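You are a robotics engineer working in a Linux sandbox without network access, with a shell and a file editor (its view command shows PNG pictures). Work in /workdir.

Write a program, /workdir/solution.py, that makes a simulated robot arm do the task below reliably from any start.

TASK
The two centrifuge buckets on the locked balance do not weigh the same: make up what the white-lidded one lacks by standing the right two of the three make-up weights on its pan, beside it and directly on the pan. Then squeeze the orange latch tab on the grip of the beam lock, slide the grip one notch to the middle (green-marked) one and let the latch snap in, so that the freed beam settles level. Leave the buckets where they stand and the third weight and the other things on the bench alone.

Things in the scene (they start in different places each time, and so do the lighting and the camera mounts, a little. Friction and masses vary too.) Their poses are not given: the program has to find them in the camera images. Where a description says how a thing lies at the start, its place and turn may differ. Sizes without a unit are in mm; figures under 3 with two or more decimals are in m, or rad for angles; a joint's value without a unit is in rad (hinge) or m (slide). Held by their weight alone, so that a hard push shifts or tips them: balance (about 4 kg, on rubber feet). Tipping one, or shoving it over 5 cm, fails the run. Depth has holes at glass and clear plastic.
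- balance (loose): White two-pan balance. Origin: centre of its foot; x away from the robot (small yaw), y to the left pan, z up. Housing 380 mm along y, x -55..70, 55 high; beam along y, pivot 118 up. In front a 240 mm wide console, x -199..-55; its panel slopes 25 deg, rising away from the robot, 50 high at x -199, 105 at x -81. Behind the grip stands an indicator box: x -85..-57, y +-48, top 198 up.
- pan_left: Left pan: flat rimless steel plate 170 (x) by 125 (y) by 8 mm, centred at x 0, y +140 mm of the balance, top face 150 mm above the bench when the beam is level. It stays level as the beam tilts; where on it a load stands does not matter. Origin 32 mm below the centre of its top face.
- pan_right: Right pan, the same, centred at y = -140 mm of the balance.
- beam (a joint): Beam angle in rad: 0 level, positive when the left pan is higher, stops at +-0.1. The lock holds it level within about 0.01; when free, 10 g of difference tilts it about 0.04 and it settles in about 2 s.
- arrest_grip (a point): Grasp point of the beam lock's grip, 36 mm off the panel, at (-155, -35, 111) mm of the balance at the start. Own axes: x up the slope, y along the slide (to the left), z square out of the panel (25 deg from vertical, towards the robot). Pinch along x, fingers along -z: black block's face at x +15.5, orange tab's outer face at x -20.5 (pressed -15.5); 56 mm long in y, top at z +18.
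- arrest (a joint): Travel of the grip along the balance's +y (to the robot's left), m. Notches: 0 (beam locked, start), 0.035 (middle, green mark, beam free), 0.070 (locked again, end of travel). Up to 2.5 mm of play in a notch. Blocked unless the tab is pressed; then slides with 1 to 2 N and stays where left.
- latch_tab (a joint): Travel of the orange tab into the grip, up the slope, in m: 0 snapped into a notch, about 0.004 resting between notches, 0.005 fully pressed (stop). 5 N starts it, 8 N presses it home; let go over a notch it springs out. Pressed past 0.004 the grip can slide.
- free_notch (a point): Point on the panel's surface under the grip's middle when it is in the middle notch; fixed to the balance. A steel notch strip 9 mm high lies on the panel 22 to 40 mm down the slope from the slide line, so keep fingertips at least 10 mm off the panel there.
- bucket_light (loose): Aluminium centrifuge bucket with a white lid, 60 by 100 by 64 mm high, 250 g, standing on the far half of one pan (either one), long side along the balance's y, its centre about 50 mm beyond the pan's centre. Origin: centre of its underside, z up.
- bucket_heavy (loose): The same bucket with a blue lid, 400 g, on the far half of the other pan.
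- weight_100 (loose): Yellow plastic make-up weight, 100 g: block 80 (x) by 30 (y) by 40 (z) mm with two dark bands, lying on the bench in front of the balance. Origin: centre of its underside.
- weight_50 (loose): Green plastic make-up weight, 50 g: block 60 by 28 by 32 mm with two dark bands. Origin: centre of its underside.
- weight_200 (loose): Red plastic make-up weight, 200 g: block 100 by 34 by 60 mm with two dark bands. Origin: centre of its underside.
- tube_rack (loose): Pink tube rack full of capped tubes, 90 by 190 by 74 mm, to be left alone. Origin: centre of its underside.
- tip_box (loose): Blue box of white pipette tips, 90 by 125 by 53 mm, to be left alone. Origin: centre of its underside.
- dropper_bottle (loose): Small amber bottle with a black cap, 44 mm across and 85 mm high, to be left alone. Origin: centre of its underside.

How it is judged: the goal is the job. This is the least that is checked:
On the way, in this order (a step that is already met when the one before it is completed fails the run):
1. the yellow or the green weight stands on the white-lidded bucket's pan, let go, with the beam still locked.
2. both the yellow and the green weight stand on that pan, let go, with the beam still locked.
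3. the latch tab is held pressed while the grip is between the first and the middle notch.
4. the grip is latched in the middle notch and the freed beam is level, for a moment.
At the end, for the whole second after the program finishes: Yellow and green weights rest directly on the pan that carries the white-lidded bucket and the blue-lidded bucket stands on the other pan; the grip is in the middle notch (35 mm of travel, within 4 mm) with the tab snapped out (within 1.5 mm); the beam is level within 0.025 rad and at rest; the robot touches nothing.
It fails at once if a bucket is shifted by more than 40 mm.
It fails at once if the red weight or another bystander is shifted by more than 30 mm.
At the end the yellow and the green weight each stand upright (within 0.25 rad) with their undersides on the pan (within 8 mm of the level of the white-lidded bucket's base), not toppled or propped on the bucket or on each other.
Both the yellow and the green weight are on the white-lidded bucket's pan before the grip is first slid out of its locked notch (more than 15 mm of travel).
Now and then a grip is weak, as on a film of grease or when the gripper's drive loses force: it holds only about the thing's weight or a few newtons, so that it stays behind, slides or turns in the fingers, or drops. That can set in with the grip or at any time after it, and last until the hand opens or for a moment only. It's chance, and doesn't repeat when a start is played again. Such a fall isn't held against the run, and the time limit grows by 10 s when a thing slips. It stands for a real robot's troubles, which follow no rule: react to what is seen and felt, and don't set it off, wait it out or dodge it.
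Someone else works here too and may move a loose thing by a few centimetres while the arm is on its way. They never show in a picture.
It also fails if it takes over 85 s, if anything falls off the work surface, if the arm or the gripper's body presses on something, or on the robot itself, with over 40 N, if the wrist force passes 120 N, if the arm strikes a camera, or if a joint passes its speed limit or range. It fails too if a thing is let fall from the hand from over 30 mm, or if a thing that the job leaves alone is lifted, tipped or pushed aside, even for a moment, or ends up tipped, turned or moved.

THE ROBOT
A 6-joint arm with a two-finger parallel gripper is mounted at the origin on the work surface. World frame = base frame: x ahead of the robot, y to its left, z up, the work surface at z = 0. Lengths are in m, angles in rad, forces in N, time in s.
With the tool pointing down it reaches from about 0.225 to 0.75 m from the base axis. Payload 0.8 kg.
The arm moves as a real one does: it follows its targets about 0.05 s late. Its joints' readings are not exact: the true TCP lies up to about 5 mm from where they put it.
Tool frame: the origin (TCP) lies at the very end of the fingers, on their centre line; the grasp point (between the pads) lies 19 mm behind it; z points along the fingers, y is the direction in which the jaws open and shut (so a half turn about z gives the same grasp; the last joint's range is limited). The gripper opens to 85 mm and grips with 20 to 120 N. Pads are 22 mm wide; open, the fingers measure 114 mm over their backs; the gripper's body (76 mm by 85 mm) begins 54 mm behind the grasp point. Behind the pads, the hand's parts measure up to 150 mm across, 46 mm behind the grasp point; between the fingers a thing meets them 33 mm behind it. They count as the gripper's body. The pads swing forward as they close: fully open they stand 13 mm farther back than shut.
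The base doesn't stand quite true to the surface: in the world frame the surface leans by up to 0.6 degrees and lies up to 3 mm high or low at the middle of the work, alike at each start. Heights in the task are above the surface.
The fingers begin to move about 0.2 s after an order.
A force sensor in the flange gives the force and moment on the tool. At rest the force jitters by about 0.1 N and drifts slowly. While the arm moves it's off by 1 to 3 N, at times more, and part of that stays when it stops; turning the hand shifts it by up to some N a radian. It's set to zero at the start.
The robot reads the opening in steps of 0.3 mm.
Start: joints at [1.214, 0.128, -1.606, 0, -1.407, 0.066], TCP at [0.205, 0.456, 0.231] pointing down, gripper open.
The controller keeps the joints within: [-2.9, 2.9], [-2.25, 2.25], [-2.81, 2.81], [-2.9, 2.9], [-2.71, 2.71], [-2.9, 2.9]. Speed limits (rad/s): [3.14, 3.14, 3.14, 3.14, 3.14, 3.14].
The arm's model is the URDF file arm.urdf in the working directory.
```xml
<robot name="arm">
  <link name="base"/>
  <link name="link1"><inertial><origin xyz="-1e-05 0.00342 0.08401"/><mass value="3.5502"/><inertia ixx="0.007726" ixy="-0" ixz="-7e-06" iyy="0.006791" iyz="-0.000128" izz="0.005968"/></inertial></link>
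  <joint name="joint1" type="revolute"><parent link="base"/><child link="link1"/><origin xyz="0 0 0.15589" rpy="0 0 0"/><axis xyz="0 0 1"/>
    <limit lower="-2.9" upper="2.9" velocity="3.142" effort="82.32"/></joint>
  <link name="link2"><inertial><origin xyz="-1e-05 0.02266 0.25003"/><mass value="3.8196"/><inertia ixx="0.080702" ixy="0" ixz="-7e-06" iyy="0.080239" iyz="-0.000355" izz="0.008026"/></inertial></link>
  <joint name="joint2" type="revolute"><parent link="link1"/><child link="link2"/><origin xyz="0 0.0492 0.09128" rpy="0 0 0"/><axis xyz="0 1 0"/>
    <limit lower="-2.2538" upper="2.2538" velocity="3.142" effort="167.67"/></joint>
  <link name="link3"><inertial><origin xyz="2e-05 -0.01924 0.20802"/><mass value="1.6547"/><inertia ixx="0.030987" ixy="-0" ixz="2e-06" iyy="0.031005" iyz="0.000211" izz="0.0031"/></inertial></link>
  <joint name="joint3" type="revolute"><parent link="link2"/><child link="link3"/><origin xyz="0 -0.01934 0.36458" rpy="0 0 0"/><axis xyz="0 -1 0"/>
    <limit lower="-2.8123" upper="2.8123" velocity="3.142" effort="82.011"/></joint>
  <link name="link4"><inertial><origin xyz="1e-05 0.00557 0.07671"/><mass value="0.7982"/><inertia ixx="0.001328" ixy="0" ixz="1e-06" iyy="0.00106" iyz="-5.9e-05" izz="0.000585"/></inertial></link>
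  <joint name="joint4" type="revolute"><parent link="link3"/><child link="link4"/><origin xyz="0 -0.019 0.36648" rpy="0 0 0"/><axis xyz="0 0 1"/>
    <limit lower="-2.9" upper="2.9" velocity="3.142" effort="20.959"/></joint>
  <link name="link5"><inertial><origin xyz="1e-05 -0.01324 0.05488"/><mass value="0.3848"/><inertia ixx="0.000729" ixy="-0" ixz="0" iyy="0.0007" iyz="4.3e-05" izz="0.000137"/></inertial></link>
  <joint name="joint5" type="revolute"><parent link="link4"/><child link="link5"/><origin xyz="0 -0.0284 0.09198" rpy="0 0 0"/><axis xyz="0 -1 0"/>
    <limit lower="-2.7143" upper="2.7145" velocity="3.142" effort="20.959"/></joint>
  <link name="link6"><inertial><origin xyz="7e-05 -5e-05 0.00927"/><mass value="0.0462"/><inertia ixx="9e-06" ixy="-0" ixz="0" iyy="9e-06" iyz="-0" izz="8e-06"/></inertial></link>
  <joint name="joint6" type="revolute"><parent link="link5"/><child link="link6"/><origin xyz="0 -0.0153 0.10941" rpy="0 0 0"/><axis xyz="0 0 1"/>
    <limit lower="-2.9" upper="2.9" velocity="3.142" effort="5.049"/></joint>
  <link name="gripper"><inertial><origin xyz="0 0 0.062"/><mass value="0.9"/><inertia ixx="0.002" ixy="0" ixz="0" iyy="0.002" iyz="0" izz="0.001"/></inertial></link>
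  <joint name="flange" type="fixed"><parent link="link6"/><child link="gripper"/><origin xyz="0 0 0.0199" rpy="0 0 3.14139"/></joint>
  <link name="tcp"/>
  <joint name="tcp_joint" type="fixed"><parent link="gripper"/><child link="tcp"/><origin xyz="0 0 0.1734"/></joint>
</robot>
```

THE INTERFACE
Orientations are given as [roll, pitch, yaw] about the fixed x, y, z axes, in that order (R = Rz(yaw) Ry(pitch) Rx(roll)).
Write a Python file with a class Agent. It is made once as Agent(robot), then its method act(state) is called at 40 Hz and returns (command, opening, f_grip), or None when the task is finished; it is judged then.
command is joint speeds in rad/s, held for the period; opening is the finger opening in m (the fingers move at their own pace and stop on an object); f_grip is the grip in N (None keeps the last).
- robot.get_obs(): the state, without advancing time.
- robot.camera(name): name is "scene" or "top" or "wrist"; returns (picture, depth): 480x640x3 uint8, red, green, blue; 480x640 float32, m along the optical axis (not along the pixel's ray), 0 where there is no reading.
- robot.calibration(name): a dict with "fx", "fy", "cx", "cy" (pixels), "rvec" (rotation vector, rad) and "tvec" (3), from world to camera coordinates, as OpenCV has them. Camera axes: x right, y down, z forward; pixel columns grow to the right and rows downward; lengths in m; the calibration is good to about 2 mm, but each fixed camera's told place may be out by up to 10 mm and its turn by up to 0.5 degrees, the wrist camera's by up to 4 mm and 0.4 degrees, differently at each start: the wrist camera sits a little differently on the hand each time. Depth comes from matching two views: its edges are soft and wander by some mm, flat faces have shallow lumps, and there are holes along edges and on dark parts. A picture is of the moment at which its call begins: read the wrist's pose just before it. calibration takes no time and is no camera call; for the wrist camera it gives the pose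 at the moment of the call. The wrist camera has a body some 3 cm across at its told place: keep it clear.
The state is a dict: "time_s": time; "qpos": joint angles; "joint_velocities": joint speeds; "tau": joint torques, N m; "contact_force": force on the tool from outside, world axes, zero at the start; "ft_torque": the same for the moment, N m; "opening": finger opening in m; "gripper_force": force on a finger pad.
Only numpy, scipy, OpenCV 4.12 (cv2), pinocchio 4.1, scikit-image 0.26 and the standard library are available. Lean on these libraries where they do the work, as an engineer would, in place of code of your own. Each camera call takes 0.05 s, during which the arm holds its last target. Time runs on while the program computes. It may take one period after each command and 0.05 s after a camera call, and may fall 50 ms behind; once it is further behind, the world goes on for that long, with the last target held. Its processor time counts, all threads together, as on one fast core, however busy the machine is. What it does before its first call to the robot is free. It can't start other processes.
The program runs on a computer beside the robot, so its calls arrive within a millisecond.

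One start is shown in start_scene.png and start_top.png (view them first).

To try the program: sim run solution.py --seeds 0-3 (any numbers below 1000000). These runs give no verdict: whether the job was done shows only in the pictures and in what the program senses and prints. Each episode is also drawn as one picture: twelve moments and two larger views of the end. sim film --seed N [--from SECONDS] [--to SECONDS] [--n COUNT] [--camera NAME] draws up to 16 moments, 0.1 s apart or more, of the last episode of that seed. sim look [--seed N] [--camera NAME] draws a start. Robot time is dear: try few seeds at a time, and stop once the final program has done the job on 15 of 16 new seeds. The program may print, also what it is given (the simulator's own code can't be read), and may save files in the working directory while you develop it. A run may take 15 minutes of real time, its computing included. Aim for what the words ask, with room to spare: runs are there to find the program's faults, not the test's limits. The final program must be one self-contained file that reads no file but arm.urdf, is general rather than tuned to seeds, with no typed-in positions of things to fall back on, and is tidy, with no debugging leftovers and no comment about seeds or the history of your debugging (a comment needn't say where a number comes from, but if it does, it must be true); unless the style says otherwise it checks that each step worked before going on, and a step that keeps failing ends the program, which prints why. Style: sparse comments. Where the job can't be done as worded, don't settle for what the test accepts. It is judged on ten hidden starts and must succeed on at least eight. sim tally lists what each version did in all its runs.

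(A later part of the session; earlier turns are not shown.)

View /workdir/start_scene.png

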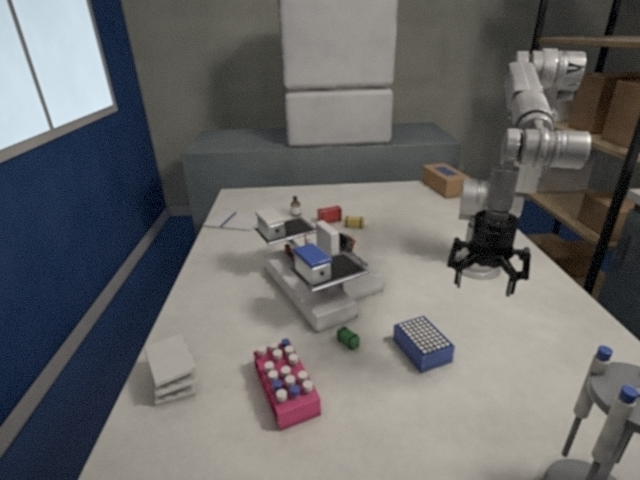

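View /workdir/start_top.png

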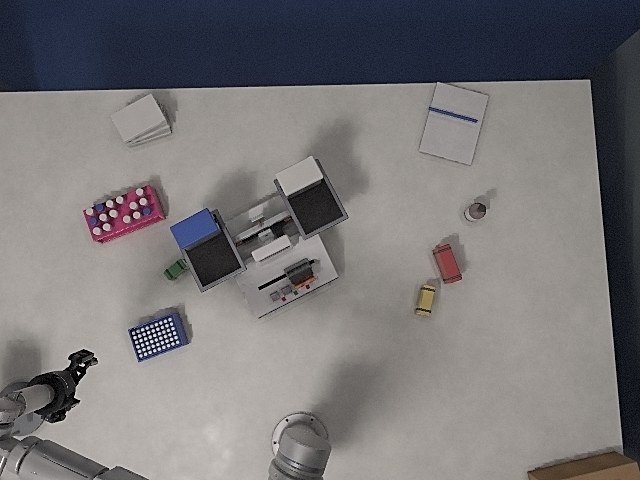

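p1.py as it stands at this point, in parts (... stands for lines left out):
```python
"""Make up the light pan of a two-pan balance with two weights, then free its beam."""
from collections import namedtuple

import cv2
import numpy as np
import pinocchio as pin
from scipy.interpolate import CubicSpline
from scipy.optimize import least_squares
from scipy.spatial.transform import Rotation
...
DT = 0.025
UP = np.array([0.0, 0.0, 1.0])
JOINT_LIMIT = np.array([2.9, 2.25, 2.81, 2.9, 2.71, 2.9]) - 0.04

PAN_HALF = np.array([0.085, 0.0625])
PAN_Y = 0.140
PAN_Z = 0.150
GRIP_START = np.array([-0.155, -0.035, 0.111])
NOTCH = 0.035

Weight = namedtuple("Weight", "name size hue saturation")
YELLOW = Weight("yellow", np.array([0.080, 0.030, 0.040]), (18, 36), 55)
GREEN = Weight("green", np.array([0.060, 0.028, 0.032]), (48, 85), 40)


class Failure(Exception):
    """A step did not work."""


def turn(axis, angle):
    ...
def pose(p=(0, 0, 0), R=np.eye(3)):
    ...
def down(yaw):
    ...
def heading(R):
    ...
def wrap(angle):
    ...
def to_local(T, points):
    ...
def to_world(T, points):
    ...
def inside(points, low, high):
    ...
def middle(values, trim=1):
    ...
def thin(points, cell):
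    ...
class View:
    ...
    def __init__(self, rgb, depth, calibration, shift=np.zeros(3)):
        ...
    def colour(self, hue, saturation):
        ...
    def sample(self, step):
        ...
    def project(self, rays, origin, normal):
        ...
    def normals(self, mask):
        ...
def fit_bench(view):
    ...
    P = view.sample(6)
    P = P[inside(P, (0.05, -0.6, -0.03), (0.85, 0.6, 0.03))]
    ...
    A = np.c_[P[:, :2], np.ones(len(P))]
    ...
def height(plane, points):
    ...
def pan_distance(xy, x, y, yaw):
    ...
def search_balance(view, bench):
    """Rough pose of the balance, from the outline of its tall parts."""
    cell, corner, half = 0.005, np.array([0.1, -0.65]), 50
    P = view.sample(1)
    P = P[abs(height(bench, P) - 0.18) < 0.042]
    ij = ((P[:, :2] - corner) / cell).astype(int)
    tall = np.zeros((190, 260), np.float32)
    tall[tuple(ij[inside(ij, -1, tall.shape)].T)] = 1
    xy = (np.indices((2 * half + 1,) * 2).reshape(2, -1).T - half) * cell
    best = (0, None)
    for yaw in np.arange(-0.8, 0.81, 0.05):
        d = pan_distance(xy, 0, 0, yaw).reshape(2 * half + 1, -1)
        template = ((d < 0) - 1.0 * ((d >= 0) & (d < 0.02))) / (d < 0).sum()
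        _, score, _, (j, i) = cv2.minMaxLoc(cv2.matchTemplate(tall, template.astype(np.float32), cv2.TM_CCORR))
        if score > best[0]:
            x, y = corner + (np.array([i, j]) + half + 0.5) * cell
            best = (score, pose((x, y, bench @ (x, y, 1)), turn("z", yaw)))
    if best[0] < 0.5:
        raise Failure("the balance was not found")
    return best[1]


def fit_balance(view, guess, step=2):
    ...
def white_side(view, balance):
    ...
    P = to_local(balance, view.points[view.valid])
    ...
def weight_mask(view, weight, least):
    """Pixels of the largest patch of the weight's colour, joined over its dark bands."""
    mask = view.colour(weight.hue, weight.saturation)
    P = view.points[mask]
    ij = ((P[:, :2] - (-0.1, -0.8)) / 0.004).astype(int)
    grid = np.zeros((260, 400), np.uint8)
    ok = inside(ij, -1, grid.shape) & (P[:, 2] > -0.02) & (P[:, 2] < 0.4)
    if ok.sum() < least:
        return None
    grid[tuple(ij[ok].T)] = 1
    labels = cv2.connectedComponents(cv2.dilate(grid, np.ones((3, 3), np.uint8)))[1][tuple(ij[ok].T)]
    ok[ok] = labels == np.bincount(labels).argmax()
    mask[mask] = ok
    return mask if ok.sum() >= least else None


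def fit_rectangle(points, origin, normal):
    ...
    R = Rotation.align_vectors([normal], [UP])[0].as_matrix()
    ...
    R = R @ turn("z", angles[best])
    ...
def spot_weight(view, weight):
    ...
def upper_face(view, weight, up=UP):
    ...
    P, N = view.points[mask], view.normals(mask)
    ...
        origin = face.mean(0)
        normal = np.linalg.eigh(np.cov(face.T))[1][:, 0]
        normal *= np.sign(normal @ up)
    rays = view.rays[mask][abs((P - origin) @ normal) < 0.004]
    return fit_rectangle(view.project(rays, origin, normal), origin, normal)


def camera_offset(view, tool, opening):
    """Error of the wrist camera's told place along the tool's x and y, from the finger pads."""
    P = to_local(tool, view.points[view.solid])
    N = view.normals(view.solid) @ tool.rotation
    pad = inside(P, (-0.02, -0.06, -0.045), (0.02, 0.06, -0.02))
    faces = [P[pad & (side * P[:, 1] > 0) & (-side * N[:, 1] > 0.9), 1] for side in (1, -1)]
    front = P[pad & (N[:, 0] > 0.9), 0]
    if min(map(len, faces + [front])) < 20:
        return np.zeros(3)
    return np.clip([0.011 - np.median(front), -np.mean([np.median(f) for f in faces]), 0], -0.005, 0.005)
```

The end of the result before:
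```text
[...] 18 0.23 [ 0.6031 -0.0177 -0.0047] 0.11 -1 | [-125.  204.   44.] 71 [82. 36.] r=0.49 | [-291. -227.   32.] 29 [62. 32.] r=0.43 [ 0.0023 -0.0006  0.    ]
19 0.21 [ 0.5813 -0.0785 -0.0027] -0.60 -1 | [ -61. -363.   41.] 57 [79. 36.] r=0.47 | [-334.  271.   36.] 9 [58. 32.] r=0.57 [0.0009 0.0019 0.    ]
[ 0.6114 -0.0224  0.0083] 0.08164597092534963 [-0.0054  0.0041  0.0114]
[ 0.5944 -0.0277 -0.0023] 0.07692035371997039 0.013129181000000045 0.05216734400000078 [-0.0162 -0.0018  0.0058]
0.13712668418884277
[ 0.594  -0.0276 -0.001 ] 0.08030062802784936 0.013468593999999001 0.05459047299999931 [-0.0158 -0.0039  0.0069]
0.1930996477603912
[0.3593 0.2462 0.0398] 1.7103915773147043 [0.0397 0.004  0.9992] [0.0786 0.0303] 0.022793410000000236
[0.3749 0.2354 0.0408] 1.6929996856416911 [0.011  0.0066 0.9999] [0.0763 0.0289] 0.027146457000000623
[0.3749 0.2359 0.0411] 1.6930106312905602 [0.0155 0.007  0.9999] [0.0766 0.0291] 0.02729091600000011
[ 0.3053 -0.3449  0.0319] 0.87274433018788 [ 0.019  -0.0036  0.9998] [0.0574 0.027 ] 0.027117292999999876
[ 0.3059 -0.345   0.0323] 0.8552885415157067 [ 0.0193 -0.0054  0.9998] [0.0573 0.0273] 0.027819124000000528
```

```bash
cd /workdir; cat > t3.py <<'E'
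from p1 import *
import pickle
np.set_printoptions(precision=4,suppress=True,linewidth=200)
S=pickle.load(open('data/ex.pkl','rb'))[0]
v=View(*S[0][:3]);b=fit_bench(v);B=fit_balance(v,search_balance(v,b),1);B=fit_balance(View(*S[1][:3]),B)
G=B*pose(GRIP_START,turn('y',-np.radians(25)))
v=View(*S[4][:3]);P=to_local(G,v.points);rgb=S[4][0]
m=v.valid&inside(P,(-.07,-.06,-.05),(.07,.12,.04));Q=P[m];C=rgb[m][:,::-1]
a=np.full((500,840,3),255,'u1');k=abs(Q[:,1])<.02
a[(240-Q[k,2]*6000).astype(int).clip(0,499),(420+Q[k,0]*6000).astype(int).clip(0,839)]=C[k]
c=np.zeros((720,840,3),'u1')
for q,col in zip(Q,C):cv2.circle(c,(int(420+q[0]*6000),int(480-q[1]*6000)),2,col.tolist(),-1)
for im in(a,c):
    for i in range(0,840,60):cv2.line(im,(i,0),(i,999),(255,200,0) if i!=420 else (0,0,255));cv2.line(im,(0,i),(999,i),(255,200,0))
cv2.imwrite('m.png',np.vstack([a,c]))
for n,h,s in(('orange',(5,17),90),('green',(48,85),40)):
    k=v.colour(h,s)&m;print(n,k.sum(),np.percentile(P[k],[1,50,99],axis=0),np.percentile(v.hsv[k],[5,50,95],axis=0))
E
python3 t3.py
```

View /workdir/m.png

```text
orange 2305 [[-0.0162 -0.0233 -0.0052]
 [-0.0096  0.0049  0.0164]
 [-0.0009  0.0284  0.0186]] [[  9.  98.  55.]
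 [ 10. 123. 157.]
 [ 11. 132. 187.]]
green 298 [[-0.0531  0.0314 -0.0365]
 [-0.0471  0.036  -0.035 ]
 [-0.0413  0.0405 -0.0332]] [[ 63.    43.85  89.85]
 [ 65.    84.   117.  ]
 [ 66.    92.   127.15]]
```

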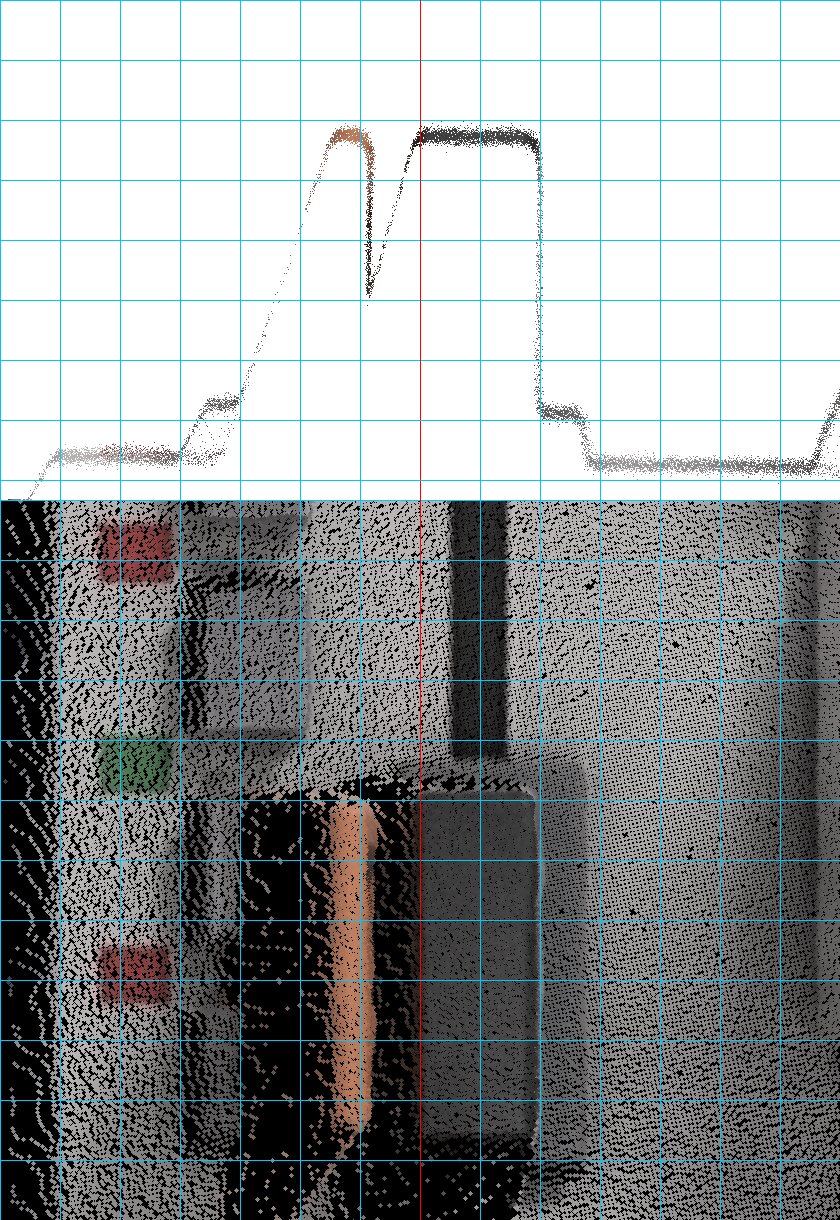

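```bash
cd /workdir; sed -i 's/np.arange(-0.8, 0.81, 0.05)/np.arange(-0.9, 0.91, 0.05)/; s/def camera_offset(view, tool, opening)/def camera_offset(view, tool)/' p1.py
python3 - <<'E'
s=open('p1.py').read()
s=s.replace("ok = inside(ij, -1, grid.shape) & (P[:, 2] > -0.02) & (P[:, 2] < 0.4)","ok = inside(P, (0.0, -0.78, -0.02), (0.8, 0.78, 0.4)) & (np.hypot(P[:, 0], P[:, 1]) < 0.8)")
s=s.replace("NOTCH = 0.035\n","NOTCH = 0.035\nPANEL_SLOPE = np.radians(25)\nTRAVEL_Z = 0.26\nSQUEEZE = 40\n")
s=s.replace("from collections import namedtuple\n","from collections import namedtuple\nfrom itertools import product\n")
open('p1.py','w').write(s)
E
cat > p2.py <<'E'


def measure_grip(view, guess):
    """The grip's frame, its distance from the middle notch and how far its tab is pressed."""
    P = to_local(guess, view.points)
    near = view.valid & inside(P, (-0.045, -0.07, 0.006), (0.045, 0.07, 0.03))
    orange = near & view.colour((4, 17), 70)
    if orange.sum() < 200:
        raise Failure("the latch tab is not in view")
    level = np.percentile(P[orange, 2], 65)
    flat = near & (abs(P[..., 2] - level) < 0.003)

    def outline(mask):
        return to_local(guess, view.project(view.rays[mask], guess.act(level * UP), guess.rotation[:, 2]))

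    tab = middle(outline(flat & orange))
    flat &= ~orange & inside(P, tab + (0.006, -0.035, -1), tab + (0.04, 0.035, 1))
    if flat.sum() < 400:
        raise Failure("the grip is not in view")
    block = middle(outline(flat))
    grip = guess * pose((block[0] - 0.0045, block[1], level - 0.0175))
    P = to_local(grip, view.points[view.colour(GREEN.hue, GREEN.saturation)])
    mark = P[inside(P, (-0.065, -0.06, -0.042), (-0.04, 0.06, -0.03))]
    if len(mark) < 30:
        raise Failure("the green mark is not in view")
    return grip, middle(mark[:, 1], 5), 0.021 - (block[0] - tab[0])


def beam_angle(view, balance):
    bench = fit_bench(view)
    P = view.sample(2)
    local, h = to_local(balance, P), height(bench, P)
    levels = []
    for y in (PAN_Y, -PAN_Y):
        pan = inside(local, (-0.08, y - 0.058, PAN_Z - 0.02), (0.01, y + 0.058, PAN_Z + 0.02))
        if pan.sum() < 50:
            raise Failure("a pan is not in view")
        levels.append(np.median(h[pan]))
    return (levels[0] - levels[1]) / (2 * PAN_Y)


# ------------------------------------------------------------------ planning

def balance_model():
    """Points on the upper faces of the balance and its buckets, in its own frame."""
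    def sheet(x0, x1, y0, y1, z0, z1=None):
        x, y = np.meshgrid(np.linspace(x0, x1, int((x1 - x0) / 0.008) + 2),
                           np.linspace(y0, y1, int((y1 - y0) / 0.008) + 2))
        return np.c_[x.ravel(), y.ravel(), np.interp(x.ravel(), (x0, x1), (z0, z1 or z0))]

    parts = [sheet(-0.055, 0.07, -0.19, 0.19, 0.055), sheet(-0.199, -0.081, -0.12, 0.12, 0.05, 0.105),
             sheet(-0.081, -0.055, -0.12, 0.12, 0.105), sheet(-0.085, -0.057, -0.048, 0.048, 0.198),
             sheet(-0.182, -0.148, -0.063, -0.007, 0.119, 0.134), sheet(-0.02, 0.02, -0.08, 0.08, 0.135)]
    parts += [sheet(-0.085, 0.085, y - 0.0625, y + 0.0625, PAN_Z) for y in (PAN_Y, -PAN_Y)]
    parts += [sheet(0.025, 0.08, y - 0.05, y + 0.05, PAN_Z + 0.064) for y in (PAN_Y, -PAN_Y)]
    return np.vstack(parts)


def clearance(tool, opening, points):
    """Least distance from the points to the space the hand sweeps while advancing to a pose."""
    half, links = opening / 2, max(opening / 2 + 0.033, 0.066)
    # Fingers, knuckles, links, body, camera, wrist: x, y, half sizes, and z of the leading face.
    boxes = np.array([[0, 0, 0.012, half + 0.015, 0], [0, 0, 0.015, half + 0.022, -0.035],
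                      [0, 0, 0.02, links, -0.05], [0, 0, 0.038, 0.043, -0.073],
                      [0.065, 0.01, 0.032, 0.02, -0.12], [0, 0, 0.052, 0.052, -0.17]])
    P = to_local(tool, points)
    P = P[inside(P, (-0.08, -0.1, -1), (0.125, 0.1, 0.025))]
    if not len(P):
        return 0.025
    d = np.stack([abs(P[:, :1] - boxes[:, 0]) - boxes[:, 2], abs(P[:, 1:2] - boxes[:, 1]) - boxes[:, 3],
                  P[:, 2:] - boxes[:, 4]])
    return min(0.025, (np.linalg.norm(d.clip(0), axis=0) + d.max(0).clip(None, 0)).min())


def crowding(gap):
    return 1000 * max(0, 0.012 - gap) + 100 * max(0, 0.02 - gap)


def backed_off(tool, distance):
    return tool * pose((0, 0, -distance))


def entry(tool, z=TRAVEL_Z):
    """The pose on the tool's own axis at which it is clear of everything."""
    return backed_off(tool, max(0.04, (z - tool.translation[2]) / -tool.rotation[2, 2]))


def grasp_options(face, size, opening, obstacles):
    """(cost, clearance, tool pose) of the grasps across a block of this size under its upper face."""
    centre = face * pose((0, 0, -size[2] / 2))
    obstacles = obstacles[np.linalg.norm(obstacles - centre.translation, axis=1) < 0.28]
    obstacles = obstacles[~inside(abs(to_local(centre, obstacles)), -1, size / 2 + (0.007, 0.007, 0.01))]
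    options = []
    for flip, pitch, roll in product((0, np.pi), (0, 0.26, -0.26, 0.52, -0.52), (0, 0.17, -0.17, 0.34, -0.34)):
        depth = size[2] / 2 - 0.007 - 0.011 * abs(np.sin(pitch)) - (opening / 2 + 0.005) * abs(np.sin(roll))
        tool = centre * pose(R=down(flip) @ turn("y", pitch) @ turn("x", roll)) * pose((0, 0, min(depth, 0.013)))
        gap = clearance(tool, opening, obstacles)
        twist = abs(wrap(heading(tool.rotation) - np.arctan2(*centre.translation[1::-1])))
        options.append((crowding(gap) + 3 * abs(pitch) + 10 * abs(roll) + 0.15 * twist, gap, tool))
    return options


def place_options(balance, side, weight, held, obstacles, first):
    """(cost, clearance, tool pose) for standing the held weight lengthwise on the pan's free half."""
    pan = balance * pose((0, side * PAN_Y, PAN_Z))
    obstacles = obstacles[(to_local(pan, obstacles)[:, 2] > 0.008)
                          & (np.linalg.norm(obstacles - pan.translation, axis=1) < 0.25)]
    options = []
    for x, y, flip in product((-0.035, -0.045, -0.055), (-0.034, 0.034) if first else np.arange(-6, 7) * 0.0066,
                              (0, np.pi)):
        face = pan * pose((x, y, weight.size[2]), turn("z", flip))
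        tool = face * held.inverse()
        beside = (abs(to_local(face, obstacles)[:, :2]) - weight.size[:2] / 2).max(1).min(initial=1)
        gap = min(beside, clearance(tool, weight.size[1] + 0.016, obstacles))
        facing = tool.rotation[:, 0] @ balance.rotation[:, 0]
        cost = crowding(gap) - 60 * x + 60 * abs(abs(y) - 0.033) + 5 * side * y - 0.5 * np.sign(facing)
        options.append((cost, gap, tool))
    return options


# -------------------------------------------------------------------- motion

class Arm:
    """Kinematics, and motions as generators that yield joint speeds."""

    def __init__(self):
        self.model = pin.buildModelFromUrdf("arm.urdf")
        self.data = self.model.createData()
        self.tcp = self.model.getFrameId("tcp")
        self.state = self.q = None
        self.opening, self.grip = 0.085, SQUEEZE

    def fk(self, q):
        pin.framesForwardKinematics(self.model, self.data, q)
        return self.data.oMf[self.tcp].copy()

    @property
    def tool(self):
        return self.fk(self.q)

    @property
    def force(self):
        return np.asarray(self.state["contact_force"])

    def ik(self, goal, q):
        for _ in range(60):
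            T = self.fk(q)
            error = np.r_[goal.translation - T.translation, pin.log3(goal.rotation @ T.rotation.T)]
            if abs(error).max() < 1e-5:
                return q if (abs(q) < JOINT_LIMIT).all() else None
            J = pin.computeFrameJacobian(self.model, self.data, q, self.tcp, pin.LOCAL_WORLD_ALIGNED)
            step = np.linalg.solve(J.T @ J + 1e-6 * np.eye(6), J.T @ error)
            q = q + step * min(1, 0.3 / abs(step).max())
        return None

    def solve(self, goal):
        """Elbow-up joint angles for a pose, or None."""
        bearing = np.arctan2(*goal.translation[1::-1])
        return self.ik(goal, np.array([bearing, 0.2, -1.5, 0, -1.4, wrap(bearing - heading(goal.rotation))]))

    def best(self, options, least=0.002):
        """The cheapest of the planned poses that is clear and within reach."""
        for _, gap, tool in sorted(options, key=lambda option: option[0]):
            if gap > least:
                q = self.solve(entry(tool))
                q = q if q is None else self.ik(tool, q)
                if q is not None and abs(q[5]) < 2.75:
                    return tool
        return None

    def wait(self, seconds):
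        for _ in range(round(seconds / DT)):
            yield np.zeros(6)

    def follow(self, poses, speed, accel, stop=None):
        """Move smoothly through evenly spaced poses; False if stop() cut the move short."""
        knots = [self.q]
        for T in poses[1:]:
            knots.append(self.ik(T, knots[-1]))
            if knots[-1] is None:
                raise Failure("a pose is out of reach")
        n = len(knots) - 1
        path = CubicSpline(np.linspace(0, 1, n + 1), knots)
        length = np.linalg.norm(np.diff([T.translation for T in poses], axis=0), axis=1).max() * n
        swing = abs(np.diff(knots, axis=0)).max() * n
        duration = max(0.2, 1.875 * length / speed, np.sqrt(5.8 * length / accel),
                       1.875 * swing / 2.4, np.sqrt(5.8 * swing / 8))
        for t in np.linspace(0, 1, int(duration / DT) + 2)[1:]:
            if stop and stop():
                return False
            yield (path(t ** 3 * (10 - 15 * t + 6 * t * t)) - self.q) / DT
        return True

    def line(self, goal, speed=0.4, accel=1.5, stop=None):
        start = self.tool
        spin = pin.log3(start.rotation.T @ goal.rotation)
        return (yield from self.follow(
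            [pose(start.translation + s * (goal.translation - start.translation), start.rotation @ pin.exp3(s * spin))
             for s in np.linspace(0, 1, 9)], speed, accel, stop))

    def guarded(self, goal, speed=0.3, limit=10.0):
        """A straight move that ends early on contact; False if it did."""
        rest = self.force
        return (yield from self.line(goal, speed, stop=lambda: np.linalg.norm(self.force - rest) > limit))

    def swing(self, goal, speed=0.9, accel=2.0):
        """Travel round the base to a pose, without winding up the wrist."""
        q = self.solve(goal)
        if q is None:
            raise Failure("a pose is out of reach")
        a, b = (np.array([np.hypot(*p[:2]), np.arctan2(p[1], p[0]), p[2]])
                for p in (self.tool.translation, goal.translation))
        poses = []
        for s in np.linspace(0, 1, 17):
            r, bearing, z = a + s * (b - a)
            poses.append(pose((r * np.cos(bearing), r * np.sin(bearing), z),
                              self.fk(self.q + s * (q - self.q)).rotation))
        yield from self.follow(poses, speed, accel)

    def withdraw(self):
        if self.tool.translation[2] < TRAVEL_Z - 0.01:
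            yield from self.line(entry(self.tool), 0.5, 2.0)

    def give_way(self, rest):
        """One period's step along the outside force."""
        push = self.force - rest
        return 4e-4 * DT * np.sign(push) * (abs(push) - 3).clip(0, 40)

    def step_to(self, goal):
        q = self.ik(goal, self.q)
        if q is None:
            raise Failure("a pose is out of reach")
        yield (q - self.q) / DT

    def close(self, grip):
        """Shut the fingers, yielding to what they meet; returns the opening they stop at."""
        self.opening, self.grip = 0.0, grip
        rest, history = self.force, []
        while len(history) < 60 and (len(history) < 16 or np.ptp(history[-6:]) > 0.0004):
            T = self.tool
            yield from self.step_to(pose(T.translation + self.give_way(rest), T.rotation))
            history.append(self.state["opening"])
        return history[-1]

    def open(self, opening):
        self.opening = opening
        for _ in range(50):
            if abs(self.state["opening"] - opening) < 0.0015:
                break
            yield np.zeros(6)


# ---------------------------------------------------------------------- task

class Agent:
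    def __init__(self, robot):
        self.arm = Arm()
        self.model = balance_model()
        self.robot = robot
        self.offset = np.zeros(3)
        self.top_shift = np.zeros(3)
        self.balance = self.side = self.top = None
        self.steps = self.run()

    def act(self, state):
        arm = self.arm
        arm.state = state
        if arm.q is None:
            arm.q = np.array(state["qpos"], float)
        try:
            speeds = np.clip(next(self.steps), -2.8, 2.8)
        except StopIteration:
            return None
        except Failure as failure:
            print(f"Giving up: {failure}")
            return None
        arm.q = arm.q + speeds * DT
        return speeds, arm.opening, arm.grip

    def note(self, text):
        print(f"{self.arm.state['time_s']:5.1f} s  {text}")

    def fixed_view(self, name="top"):
        return View(*self.robot.camera(name), self.robot.calibration(name), self.top_shift * (name == "top"))

    def look(self):
        """A wrist picture, taken once the arm has come to rest."""
        arm = self.arm
        for i in range(24):
            yield np.zeros(6)
            if i >= 3 and abs(arm.state["joint_velocities"]).max() < 0.015:
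                break
        tool = arm.fk(np.asarray(self.robot.get_obs()["qpos"], float))
        calibration = self.robot.calibration("wrist")
        view = View(*self.robot.camera("wrist"), calibration, tool.rotation @ self.offset)
        view.tool = tool
        return view

    def obstacles(self, view=None):
        """Points on everything that stands on the bench."""
        P = self.top.sample(1)
        P = P[inside(P, (0.1, -0.8, 0.018), (0.9, 0.8, 0.23))]
        local = abs(to_local(self.balance, P) + (0.05, 0, 0))
        P = P[~inside(local, -1, (0.16, 0.13, 1)) & (local[:, 2] < 0.11)]
        P = P[~inside(abs(to_local(self.balance, P)), -1, (0.1, 0.215, 1))]
        if view is not None:
            W = view.sample(3)
            hand = inside(to_local(view.tool, W), (-0.06, -0.1, -1), (0.06, 0.1, 0.025))
            P = np.r_[P, W[~hand & (W[:, 2] > 0.018) & (W[:, 2] < 0.23)]]
        return np.r_[thin(P, 0.006), to_world(self.balance, self.model)]

    def attempt(self, what, step, tries):
        for _ in range(tries):
            try:
                return (yield from step())
            except Failure as failure:
                self.note(f"{what}: {failure}")
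                reason = failure
                yield from self.arm.withdraw()
        raise Failure(f"{what} failed {tries} times, last because {reason}")

    def run(self):
        yield from self.attempt("finding the balance", self.find_balance, 3)
        yield from self.attempt("loading the pan", self.load_pan, 7)
        yield from self.attempt("freeing the beam", self.free_beam, 4)
        yield from self.check_level()

    def find_balance(self):
        view = yield from self.look()
        self.offset = self.offset + camera_offset(view, view.tool)
        top = self.fixed_view()
        seen = self.balance = fit_balance(top, search_balance(top, fit_bench(top)), 1)
        view = yield from self.survey()
        self.side = white_side(view, self.balance)
        shift = self.balance.translation - seen.translation
        self.top_shift = self.top_shift + shift
        top.points += shift
        top.eye += shift
        self.top = top
        self.note(f"the white lid is on the {'left' if self.side > 0 else 'right'} pan")

    def survey(self):
        """Look at the whole balance from above."""
        yield from self.arm.swing(self.balance * pose((-0.09, 0, 0.32), down(0)))
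        view = yield from self.look()
        self.balance = fit_balance(view, self.balance)
        return view

    def stands_on_pan(self, view, weight):
        found = upper_face(view, weight)
        if found is None:
            return False
        face, size = found
        x, y, z = to_local(self.balance, face.translation) - (0, self.side * PAN_Y, PAN_Z)
        return (-0.07 < x < 0.01 and abs(y) < 0.052 and abs(z - weight.size[2]) < 0.005
                and face.rotation[2, 2] > 0.99)

    def load_pan(self):
        placed = self.__dict__.setdefault("placed", [])
        for weight in (GREEN, YELLOW):
            if weight not in placed:
                held = yield from self.pick(weight)
                yield from self.place(weight, held, first=not placed)
                placed.append(weight)
        view = yield from self.survey()
        placed[:] = [weight for weight in placed if self.stands_on_pan(view, weight)]
        if len(placed) < 2:
            self.top = None
            raise Failure("a weight no longer stands on the pan")
        self.note(f"locked beam {beam_angle(view, self.balance):.4f}")

    def locate(self, weight):
        """Rough frame of a weight's upper face, from the fixed cameras."""
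        for retreat in (False, True):
            if retreat:
                yield from self.arm.swing(pose((0.15, -0.3 * self.side, TRAVEL_Z + 0.04), down(-1.1 * self.side)))
            if retreat or self.top is None or weight.name in self.__dict__.setdefault("tried", set()):
                self.top = self.fixed_view()
            self.tried.add(weight.name)
            found = spot_weight(self.top, weight)
            if found and (retreat or found[1][0] > 0.8 * weight.size[0]):
                return found[0]
        found = spot_weight(self.fixed_view("scene"), weight)
        if found is None:
            raise Failure(f"the {weight.name} weight is not in view")
        return found[0]

    def pick(self, weight):
        """Grasp a weight and lift it; returns its upper face's frame in the hand."""
        arm = self.arm
        opening = arm.opening = weight.size[1] + 0.026
        face = yield from self.locate(weight)
        grasp = arm.best(grasp_options(face, weight.size, opening, self.obstacles()), least=-1)
        if grasp is None:
            raise Failure(f"the {weight.name} weight is out of reach")
        yield from arm.swing(entry(grasp))
        for _ in range(5):
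            view = yield from self.look()
            found = upper_face(view, weight)
            if found is None or found[1][1] < 0.018:
                raise Failure(f"the {weight.name} weight is not where it was seen")
            face, size = found
            if face.rotation[2, 2] > 0.99:
                face = pose(face.translation, turn("z", heading(face.rotation)))
            obstacles = self.obstacles(view)
            obstacles = obstacles[self.is_other(obstacles, weight)]
            options = grasp_options(face, weight.size, opening, obstacles)
            here = arm.tool
            grasp = arm.best([(cost + np.linalg.norm(pin.log3(here.rotation.T @ tool.rotation)), gap, tool)
                              for cost, gap, tool in options])
            if grasp is None:
                raise Failure(f"there is no room to grasp the {weight.name} weight")
            way = here.inverse() * grasp
            spin = np.linalg.norm(pin.log3(way.rotation))
            dbg(self, "face", face.translation, size, "way", way.translation, spin, "tilt", grasp.rotation[2], "gap", [g for c, g, t in options if t is grasp])
            if spin < 0.1 and np.hypot(*way.translation[:2]) < 0.006 and way.translation[2] < 0.09:
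                break
            ready = backed_off(grasp, weight.size[2] + 0.03)
            if spin > 0.6 or min(clearance(pin.SE3.Interpolate(here, ready, s), opening, obstacles)
                                 for s in np.linspace(0, 1, 8)) < 0.004:
                yield from arm.withdraw()
                yield from arm.swing(entry(grasp))
            if not (yield from arm.guarded(ready, 0.4, 12)):
                raise Failure("the hand met something on its way down")
        else:
            raise Failure(f"the {weight.name} weight keeps moving")
        if not (yield from arm.guarded(grasp, 0.15, 8)):
            raise Failure("the fingers met something")
        width = yield from arm.close(SQUEEZE)
        expected = arm.tool.inverse() * face
        dbg(self, "width", width, arm.force, arm.state["gripper_force"])
        if abs(width - weight.size[1]) > 0.003:
            yield from arm.open(opening)
            raise Failure(f"the fingers shut to {width * 1000:.0f} mm on the {weight.name} weight")
        low = arm.tool
        yield from arm.line(backed_off(low, 0.02), 0.1, 0.8)
        view = yield from self.look()
        held = self.in_hand(view, weight)
        dbg(self, "expected", expected.translation, "held", held and held.translation, held and held.rotation[:, 2])
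        if held is None or held.translation[2] - expected.translation[2] > 0.006:
            yield from arm.guarded(low, 0.08, 5)
            yield from arm.open(opening)
            raise Failure(f"the {weight.name} weight slipped as it was lifted")
        yield from arm.line(entry(low), 0.35, 1.0)
        return held

    def is_other(self, points, weight):
        """Which points do not belong to the weight as the top camera last saw it."""
        found = spot_weight(self.top, weight)
        if found is None:
            return np.ones(len(points), bool)
        return ~inside(abs(to_local(found[0], points)), -1, (*(found[1] / 2 + 0.008), 0.045))

    def in_hand(self, view, weight):
        """Frame of the held weight's upper face in the tool frame, or None if it is gone."""
        if abs(self.arm.state["opening"] - weight.size[1]) > 0.004:
            return None
        found = upper_face(view, weight, -view.tool.rotation[:, 2])
        if found is None:
            return None
        face, size = view.tool.inverse() * found[0], found[1]
        normal = face.rotation[:, 2]
        R = turn("y", np.arctan2(-normal[0], -normal[2])) @ down(0)
        # The far end can be hidden by the hand, so the middle is reckoned from the near end.
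        p = face.translation + R[:, 0] * (size[0] + 0.002 - weight.size[0]) / 2
        return pose(p * (1, 0, 1), R) if np.linalg.norm(face.translation) < 0.06 else None

    def place(self, weight, held, first):
        arm = self.arm
        goal = arm.best(place_options(self.balance, self.side, weight, held, self.obstacles(), first), least=-1)
        if goal is None:
            raise Failure("the pan is out of reach")
        yield from arm.swing(entry(goal, 0.245), 0.7, 1.2)
        view = yield from self.look()
        held = self.in_hand(view, weight)
        if held is None:
            raise Failure(f"the {weight.name} weight fell on the way")
        self.balance = fit_balance(view, self.balance)
        options = place_options(self.balance, self.side, weight, held, self.obstacles(view), first)
        goal = arm.best(options, least=0)
        if goal is None:
            raise Failure("there is no room on the pan")
        dbg(self, "held", held.translation, held.rotation[:, 2], "goal", to_local(self.balance, goal.translation), [g for c, g, t in options if t is goal], self.balance.translation, heading(self.balance.rotation))
        way = arm.tool.inverse() * goal
        if np.hypot(*way.translation[:2]) > 0.004 or np.trace(way.rotation) < 2.99:
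            yield from arm.swing(entry(goal, 0.245), 0.7, 1.2)
        if (yield from arm.guarded(pose(0.005 * UP) * goal, 0.2, 6)):
            yield from arm.wait(0.1)
            touched = not (yield from arm.guarded(pose(-0.004 * UP) * goal, 0.02, 2.5))
            dbg(self, "touched", touched, arm.tool.translation - goal.translation, arm.force)
        yield from arm.open(weight.size[1] + 0.016)
        yield from arm.withdraw()
        view = yield from self.look()
        if not self.stands_on_pan(view, weight):
            raise Failure(f"the {weight.name} weight does not stand on the pan")
        self.note(f"the {weight.name} weight stands on the pan")

    def free_beam(self):
        arm = self.arm
        arm.opening = 0.058
        grip = self.balance * pose(GRIP_START, turn("y", -PANEL_SLOPE))
        for hand in (pose((0, 0, -0.017), down(np.pi / 2)), pose((0, 0, -0.017), down(-np.pi / 2))):
            if arm.best([(0, 1, grip * hand)]):
                break
        yield from arm.swing(entry(grip * hand))
        for _ in range(6):
            yield from arm.line(backed_off(grip * hand, 0.075))
            view = yield from self.look()
            grip, remaining, pressed = measure_grip(view, grip)
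            self.note(f"the grip is {remaining * 1000:.1f} mm from the middle notch, its tab {pressed * 1000:.1f} mm in")
            dbg(self, "grip", to_local(self.balance, grip.translation))
            if abs(remaining) < 0.0035 and pressed < 0.0015:
                yield from arm.withdraw()
                return
            if np.linalg.norm((arm.tool.inverse() * grip).translation[:2]) > 0.005:
                yield from arm.line(backed_off(grip * hand, 0.075))
            if not (yield from arm.guarded(grip * pose((-0.002, 0, 0)) * hand, 0.15, 8)):
                raise Failure("the fingers met something at the grip")
            moved = yield from self.slide(grip, remaining)
            yield from arm.open(0.058)
            yield from arm.line(backed_off(arm.tool, 0.04))
            grip = grip * pose((0, moved, 0))
        raise Failure("the grip does not latch in the middle notch")

    def slide(self, grip, distance):
        """Squeeze the tab and slide the grip; returns how far the hand went."""
        arm = self.arm
        rest = arm.force
        width = yield from arm.close(30)
        dbg(self, "latch width", width, arm.force - rest, arm.state["gripper_force"])
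        start, along, gone, drift = arm.tool, grip.rotation[:, 1], 0.0, np.zeros(3)
        for t in np.linspace(0, 1, int((0.5 + 25 * abs(distance)) / DT)):
            if not 0.028 < arm.state["opening"] < 0.0325 or abs((arm.force - rest) @ along) > 12:
                self.note("the grip does not slide")
                break
            gone = distance * t ** 3 * (10 - 15 * t + 6 * t * t)
            drift += arm.give_way(rest)
            drift -= along * (drift @ along)
            yield from arm.step_to(pose(start.translation + gone * along + drift, start.rotation))
        yield from arm.wait(0.15)
        dbg(self, "slid", gone, drift, arm.force - rest)
        return gone

    def check_level(self):
        view = yield from self.survey()
        angles = [beam_angle(view, self.balance)]
        for _ in range(10):
            yield from self.arm.wait(0.4)
            view = yield from self.look()
            angles.append(beam_angle(view, self.balance))
            if abs(angles[-1]) < 0.02 and abs(angles[-1] - angles[-2]) < 0.003:
                self.note(f"done: the beam is free and rests at {angles[-1]:.3f} rad")
                return
        raise Failure(f"the freed beam stands at {angles[-1]:.3f} rad")
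E
cat > dbg.py <<'E'


import pickle, os, time
np.set_printoptions(precision=4, suppress=True, linewidth=220)
def dbg(s, *a):
    print(f"   [{s.arm.state['time_s']:.2f}]", *[round(float(x), 4) if isinstance(x, float) else x for x in a])
_A = Agent
class Agent(_A):
    def __init__(s, r):
        s.shots, s.log = [], []
        o = s
        class R:
            def get_obs(_): return r.get_obs()
            def calibration(_, n): return r.calibration(n)
            def camera(_, n):
                k = r.calibration(n); st = r.get_obs(); x = r.camera(n); o.shots.append((n, *x, k, st)); return x
        super().__init__(R())
    def act(s, st):
        try:
            out = super().act(st)
        except Exception:
            import traceback; print(traceback.format_exc()); out = None
        s.log.append((st, out))
        if out is None:
            n = f"/workdir/data/run_{int(time.time()) % 100000}_{np.random.default_rng().integers(1000)}.pkl"
            pickle.dump((s.shots, s.log), open(n, "wb")); print(n)
        return out
E
python3 - <<'E'
s=open('p1.py').read()
s=s.replace('''Weight = namedtuple("Weight", "name size hue saturation")
YELLOW''','''
@dataclass(eq=False)
class Weight:
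    name: str
    size: np.ndarray
    hue: tuple
    saturation: int


YELLOW''').replace("from collections import namedtuple","from dataclasses import dataclass")
open('p1.py','w').write(s)
E
cat p1.py p2.py dbg.py > dev.py; sim run dev.py --seeds 2-2
```

```text
seed 2: stopped at 85.00 s: out of time (85.0 s, 0.95 s of it while the program computed)
  peaks (forces smoothed over 0.04 s; joint_speed as a share of its limit): {'wrist_N': 9.54, 'joint_speed': 0.74}; upsets: ['weight_100 was moved 19 mm at 13.9 s']
  printed:
      2.2 s  the white lid is on the left pan
       [3.69] face [ 0.3048 -0.3454  0.0312] [0.0574 0.0256] way [-0.0015  0.0028  0.2538] 0.0524 tilt [ 0.  0. -1.] gap [0.025]
       [4.74] face [ 0.3058 -0.3463  0.0322] [0.0587 0.0264] way [ 0.0001 -0.0013  0.0609] 0.0 tilt [ 0.  0. -1.] gap [0.025]
       [6.14] width 0.0274 [-3.2856  2.1355 -0.34  ] 40.29
       [6.64] expected [ 0.    -0.    -0.025] held [ 0.0008 -0.     -0.0254] [-0.0063 -0.     -1.    ]
       [9.79] held [ 0.0009  0.     -0.0254] [-0.0047 -0.     -1.    ] goal [-0.036   0.174   0.1566] [0.025] [ 0.5946 -0.028  -0.0007] 0.0587
       [11.24] touched True [-0.    -0.    -0.001] [-1.7428 -1.3382  2.4946]
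     12.3 s  the green weight stands on the pan
       [13.44] face [0.3596 0.2475 0.0401] [0.0772 0.0275] way [0.0046 0.004  0.2529] 0.0 tilt [ 0.  0. -1.] gap [0.025]
       [14.52] face [0.3751 0.2393 0.0411] [0.0776 0.0284] way [-0.01    0.0144  0.069 ] 0.0174 tilt [ 0.  0. -1.] gap [0.025]
       [14.94] face [0.3754 0.2392 0.041 ] [0.0779 0.028 ] way [-0.0001  0.0003  0.0701] 0.0 tilt [ 0.  0. -1.] gap [0.025]
       [16.42] width 0.0297 [ 0.2335  1.0655 -0.3828] 39.5763
       [16.92] expected [-0.    -0.    -0.033] held [ 0.0007  0.     -0.0335] [ 0.0003 -0.     -1.    ]
       [19.34] held [ 0.0008 -0.     -0.0335] [ 0.0003 -0.     -1.    ] goal [-0.0358  0.1202  0.1565] [np.float64(0.010580293119779925)] [ 0.595  -0.0275 -0.0007] 0.0623
       [21.34] touched True [-0.     -0.     -0.0014] [-1.4739 -0.8834  2.1388]
     22.4 s  the yellow weight stands on the pan
     23.3 s  locked beam 0.0015
     25.6 s  the grip is 32.0 mm from the middle notch, its tab 0.5 mm in
       [25.64] grip [-0.1549 -0.0298  0.1117]
       [27.39] latch width 0.0303 [ 7.974  -0.2553 -3.5476] 34.427
       [28.82] slid 0.032 [0.0003 0.     0.0008] [ 3.4236 -0.7753  5.084 ]
     30.2 s  the grip is -0.5 mm from the middle notch, its tab 4.1 mm in
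       [30.17] grip [-0.155   0.0021  0.1117]
       [31.82] latch width 0.0303 [ 8.1768  0.1116 -3.4434] 34.0786
       [32.47] slid -0.0005 [0.0003 0.     0.0001] [1.6564 0.9079 4.7314]
     33.8 s  the grip is -0.7 mm from the middle notch, its tab 3.9 mm in
       [33.82] grip [-0.1549  0.0022  0.1118]
       [35.34] latch width 0.0303 [ 7.9767  0.375  -3.1915] 33.9706
       [35.99] slid -0.0007 [0.0003 0.     0.0001] [2.0306 1.5137 5.0087]
     37.3 s  the grip is -0.6 mm from the middle notch, its tab 3.9 mm in
       [37.34] grip [-0.1549  0.0022  0.1118]
       [38.95] latch width 0.0303 [ 7.5267  0.5113 -3.3585] 33.981
       [39.60] slid -0.0006 [0.0003 0.     0.0001] [0.819  1.3584 5.6893]
     41.0 s  the grip is -0.5 mm from the middle notch, its tab 4.0 mm in
       [40.95] grip [-0.155   0.0021  0.1118]
       [42.48] latch width 0.0303 [ 8.3744 -0.4497 -3.5052] 34.0545
       [43.12] slid -0.0005 [0.0003 0.     0.0001] [ 1.9122 -0.1503  5.2541]
     44.5 s  the grip is -0.4 mm from the middle notch, its tab 3.8 mm in
       [44.48] grip [-0.1549  0.002   0.1117]
       [46.00] latch width 0.0303 [ 8.1665 -0.0484 -2.9346] 34.0435
       [46.65] slid -0.0004 [0.0003 0.     0.0001] [2.0406 0.0119 5.3659]
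     47.5 s  freeing the beam: the grip does not latch in the middle notch
     49.3 s  the grip is -0.2 mm from the middle notch, its tab 4.1 mm in
       [49.30] grip [-0.1547  0.0024  0.112 ]
       [51.23] latch width 0.0303 [ 6.9916  0.6773 -2.9495] 33.5575
       [51.88] slid -0.0002 [0.0003 0.     0.    ] [0.0204 0.4941 5.8694]
     53.2 s  the grip is -0.9 mm from the middle notch, its tab 3.9 mm in
       [53.23] grip [-0.155   0.0023  0.1118]
       [54.75] latch width 0.0303 [ 7.8145  0.2357 -3.3012] 34.0266
       [55.40] slid -0.0009 [0.0003 0.     0.0001] [1.666  1.3682 5.9265]
     56.8 s  the grip is -0.2 mm from the middle notch, its tab 3.8 mm in
       [56.75] grip [-0.1549  0.0018  0.1118]
       [58.27] latch width 0.0303 [ 7.9009 -0.3427 -3.1966] 34.0215
       [58.92] slid -0.0002 [0.0003 0.     0.0001] [1.4484 0.1774 5.5441]
     60.3 s  the grip is -0.7 mm from the middle notch, its tab 4.0 mm in
       [60.27] grip [-0.155   0.0021  0.1118]
       [61.85] latch width 0.0303 [ 7.2321  0.0458 -3.503 ] 34.0836
       [62.50] slid -0.0007 [0.0003 0.     0.0001] [1.2008 1.2203 5.0678]
     63.9 s  the grip is -0.5 mm from the middle notch, its tab 3.7 mm in
       [63.85] grip [-0.1549  0.002   0.1118]
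       [65.38] latch width 0.0303 [ 7.4262  0.4467 -3.6394] 34.0246
       [66.03] slid -0.0005 [0.0003 0.     0.0001] [1.2822 0.4683 4.8055]
     67.4 s  the grip is -0.0 mm from the middle notch, its tab 4.1 mm in
       [67.38] grip [-0.155   0.0016  0.1117]
       [68.90] latch width 0.0303 [ 7.3625  0.0691 -3.3315] 34.1605
       [69.55] slid -0.0 [0.0003 0.     0.0001] [1.754  0.1682 5.5256]
     70.3 s  freeing the beam: the grip does not latch in the middle notch
     72.2 s  the grip is -0.0 mm from the middle notch, its tab 4.0 mm in
       [72.20] grip [-0.1547  0.0022  0.112 ]
       [74.19] latch width 0.0303 [ 7.0374 -0.2864 -2.4351] 33.5233
       [74.84] slid -0.0 [0.0004 0.     0.    ] [ 0.2037 -0.1908  6.4381]
     76.2 s  the grip is -0.5 mm from the middle notch, its tab 3.9 mm in
       [76.19] grip [-0.1549  0.0023  0.1118]
       [77.72] latch width 0.0303 [ 8.2022 -0.2162 -3.1509] 33.9914
       [78.37] slid -0.0005 [0.0003 0.     0.0001] [1.6363 0.8054 4.8441]
     79.7 s  the grip is -0.6 mm from the middle notch, its tab 4.0 mm in
       [79.72] grip [-0.1549  0.0021  0.1118]
       [81.24] latch width 0.0303 [ 8.127  -0.7532 -2.9321] 34.0343
       [81.89] slid -0.0006 [0.0003 0.     0.0001] [1.9854 0.6985 5.3253]
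     83.2 s  the grip is -0.7 mm from the middle notch, its tab 3.9 mm in
       [83.24] grip [-0.1548  0.0021  0.1118]
       [84.85] latch width 0.0303 [ 8.0816  0.4146 -3.5507] 33.9213
seed 2 drawn, picture: /workdir/pics/film_22_2.png
1 run
```

View /workdir/pics/film_22_2.png

```bash
cd /workdir; cat p1.py p2.py > lib.py; cat > t4.py <<'E'
from lib import *
import pickle
np.set_printoptions(precision=4,suppress=True,linewidth=200)
S=pickle.load(open('data/ex.pkl','rb'))[0]
v=View(*S[0][:3]);b=fit_bench(v);B=fit_balance(v,search_balance(v,b),1);B=fit_balance(View(*S[1][:3]),B)
G=B*pose(GRIP_START,turn('y',-np.radians(25)))
for i in(3,4):
    v=View(*S[i][:3]);g,r,p=measure_grip(v,G);print(to_local(G,g.translation),r,p,to_local(g,v.eye))
    P=to_local(g,v.points)
    k=v.valid&inside(P,(.025,-.07,-.045),(.05,.14,-.03))|v.valid&inside(P,(-.06,-.07,-.045),(-.045,.14,-.03));Q=P[k];print('panel',np.linalg.lstsq(np.c_[Q[:,:2],np.ones(len(Q))],Q[:,2])[0])
    k=v.valid&inside(P,(-.002,.02,-.02),(.012,.04,.012));print('end face',np.percentile(P[k][:,1],[10,50,90]))
    k=v.valid&inside(P,(-.002,-.04,.0145),(.012,.04,.022));print('top',np.percentile(P[k][:,1],[.5,99.5]))
    k=v.valid&(v.colour((0,6),70)|v.colour((170,180),70))&inside(P,(-.07,-.02,-.045),(-.04,.1,-.03));y=P[k][:,1];print('red',middle(y[y<.03],5),middle(y[y>.03],5))
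E
python3 t4.py
```

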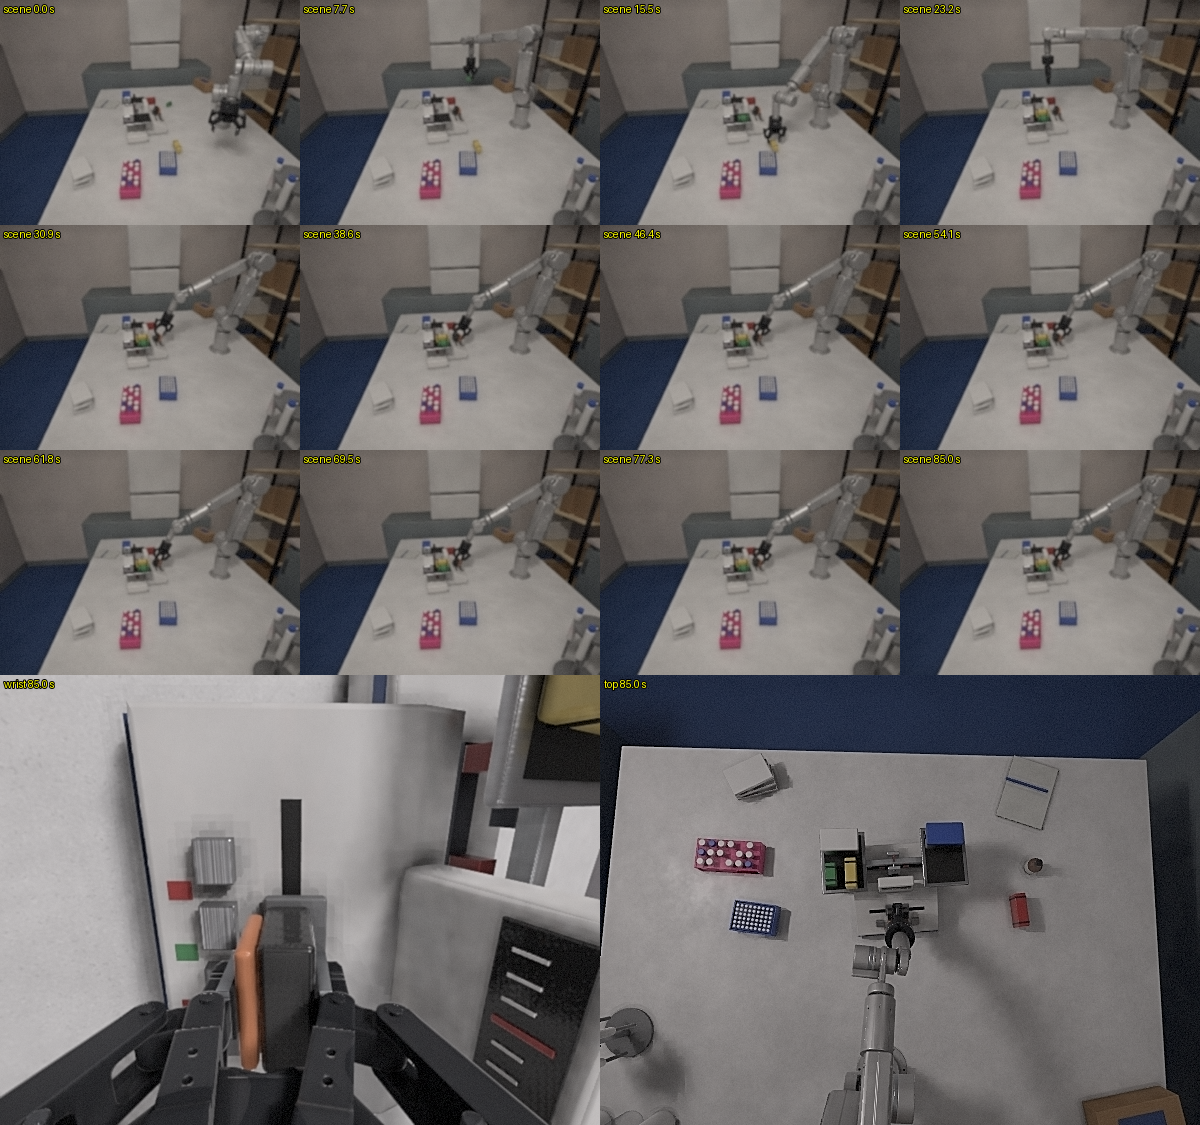

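```text
[ 0.0048  0.003  -0.0011] 0.033334643915413464 0.0003178539687252145 [0.0349 0.0168 0.2821]
panel [-0.016   0.0103 -0.0365]
end face [0.0292 0.0302 0.0317]
top [-0.0284  0.0284]
red -0.0018225880477679105 0.06838419096690745
[ 0.0054  0.0028 -0.0004] 0.03317870909977888 0.003635608446653369 [0.0333 0.0259 0.1916]
panel [-0.0164  0.0113 -0.0365]
end face [0.0291 0.0295 0.0305]
top [-0.0289  0.0285]
red -0.0019475559822502342 0.06826925024117932
```

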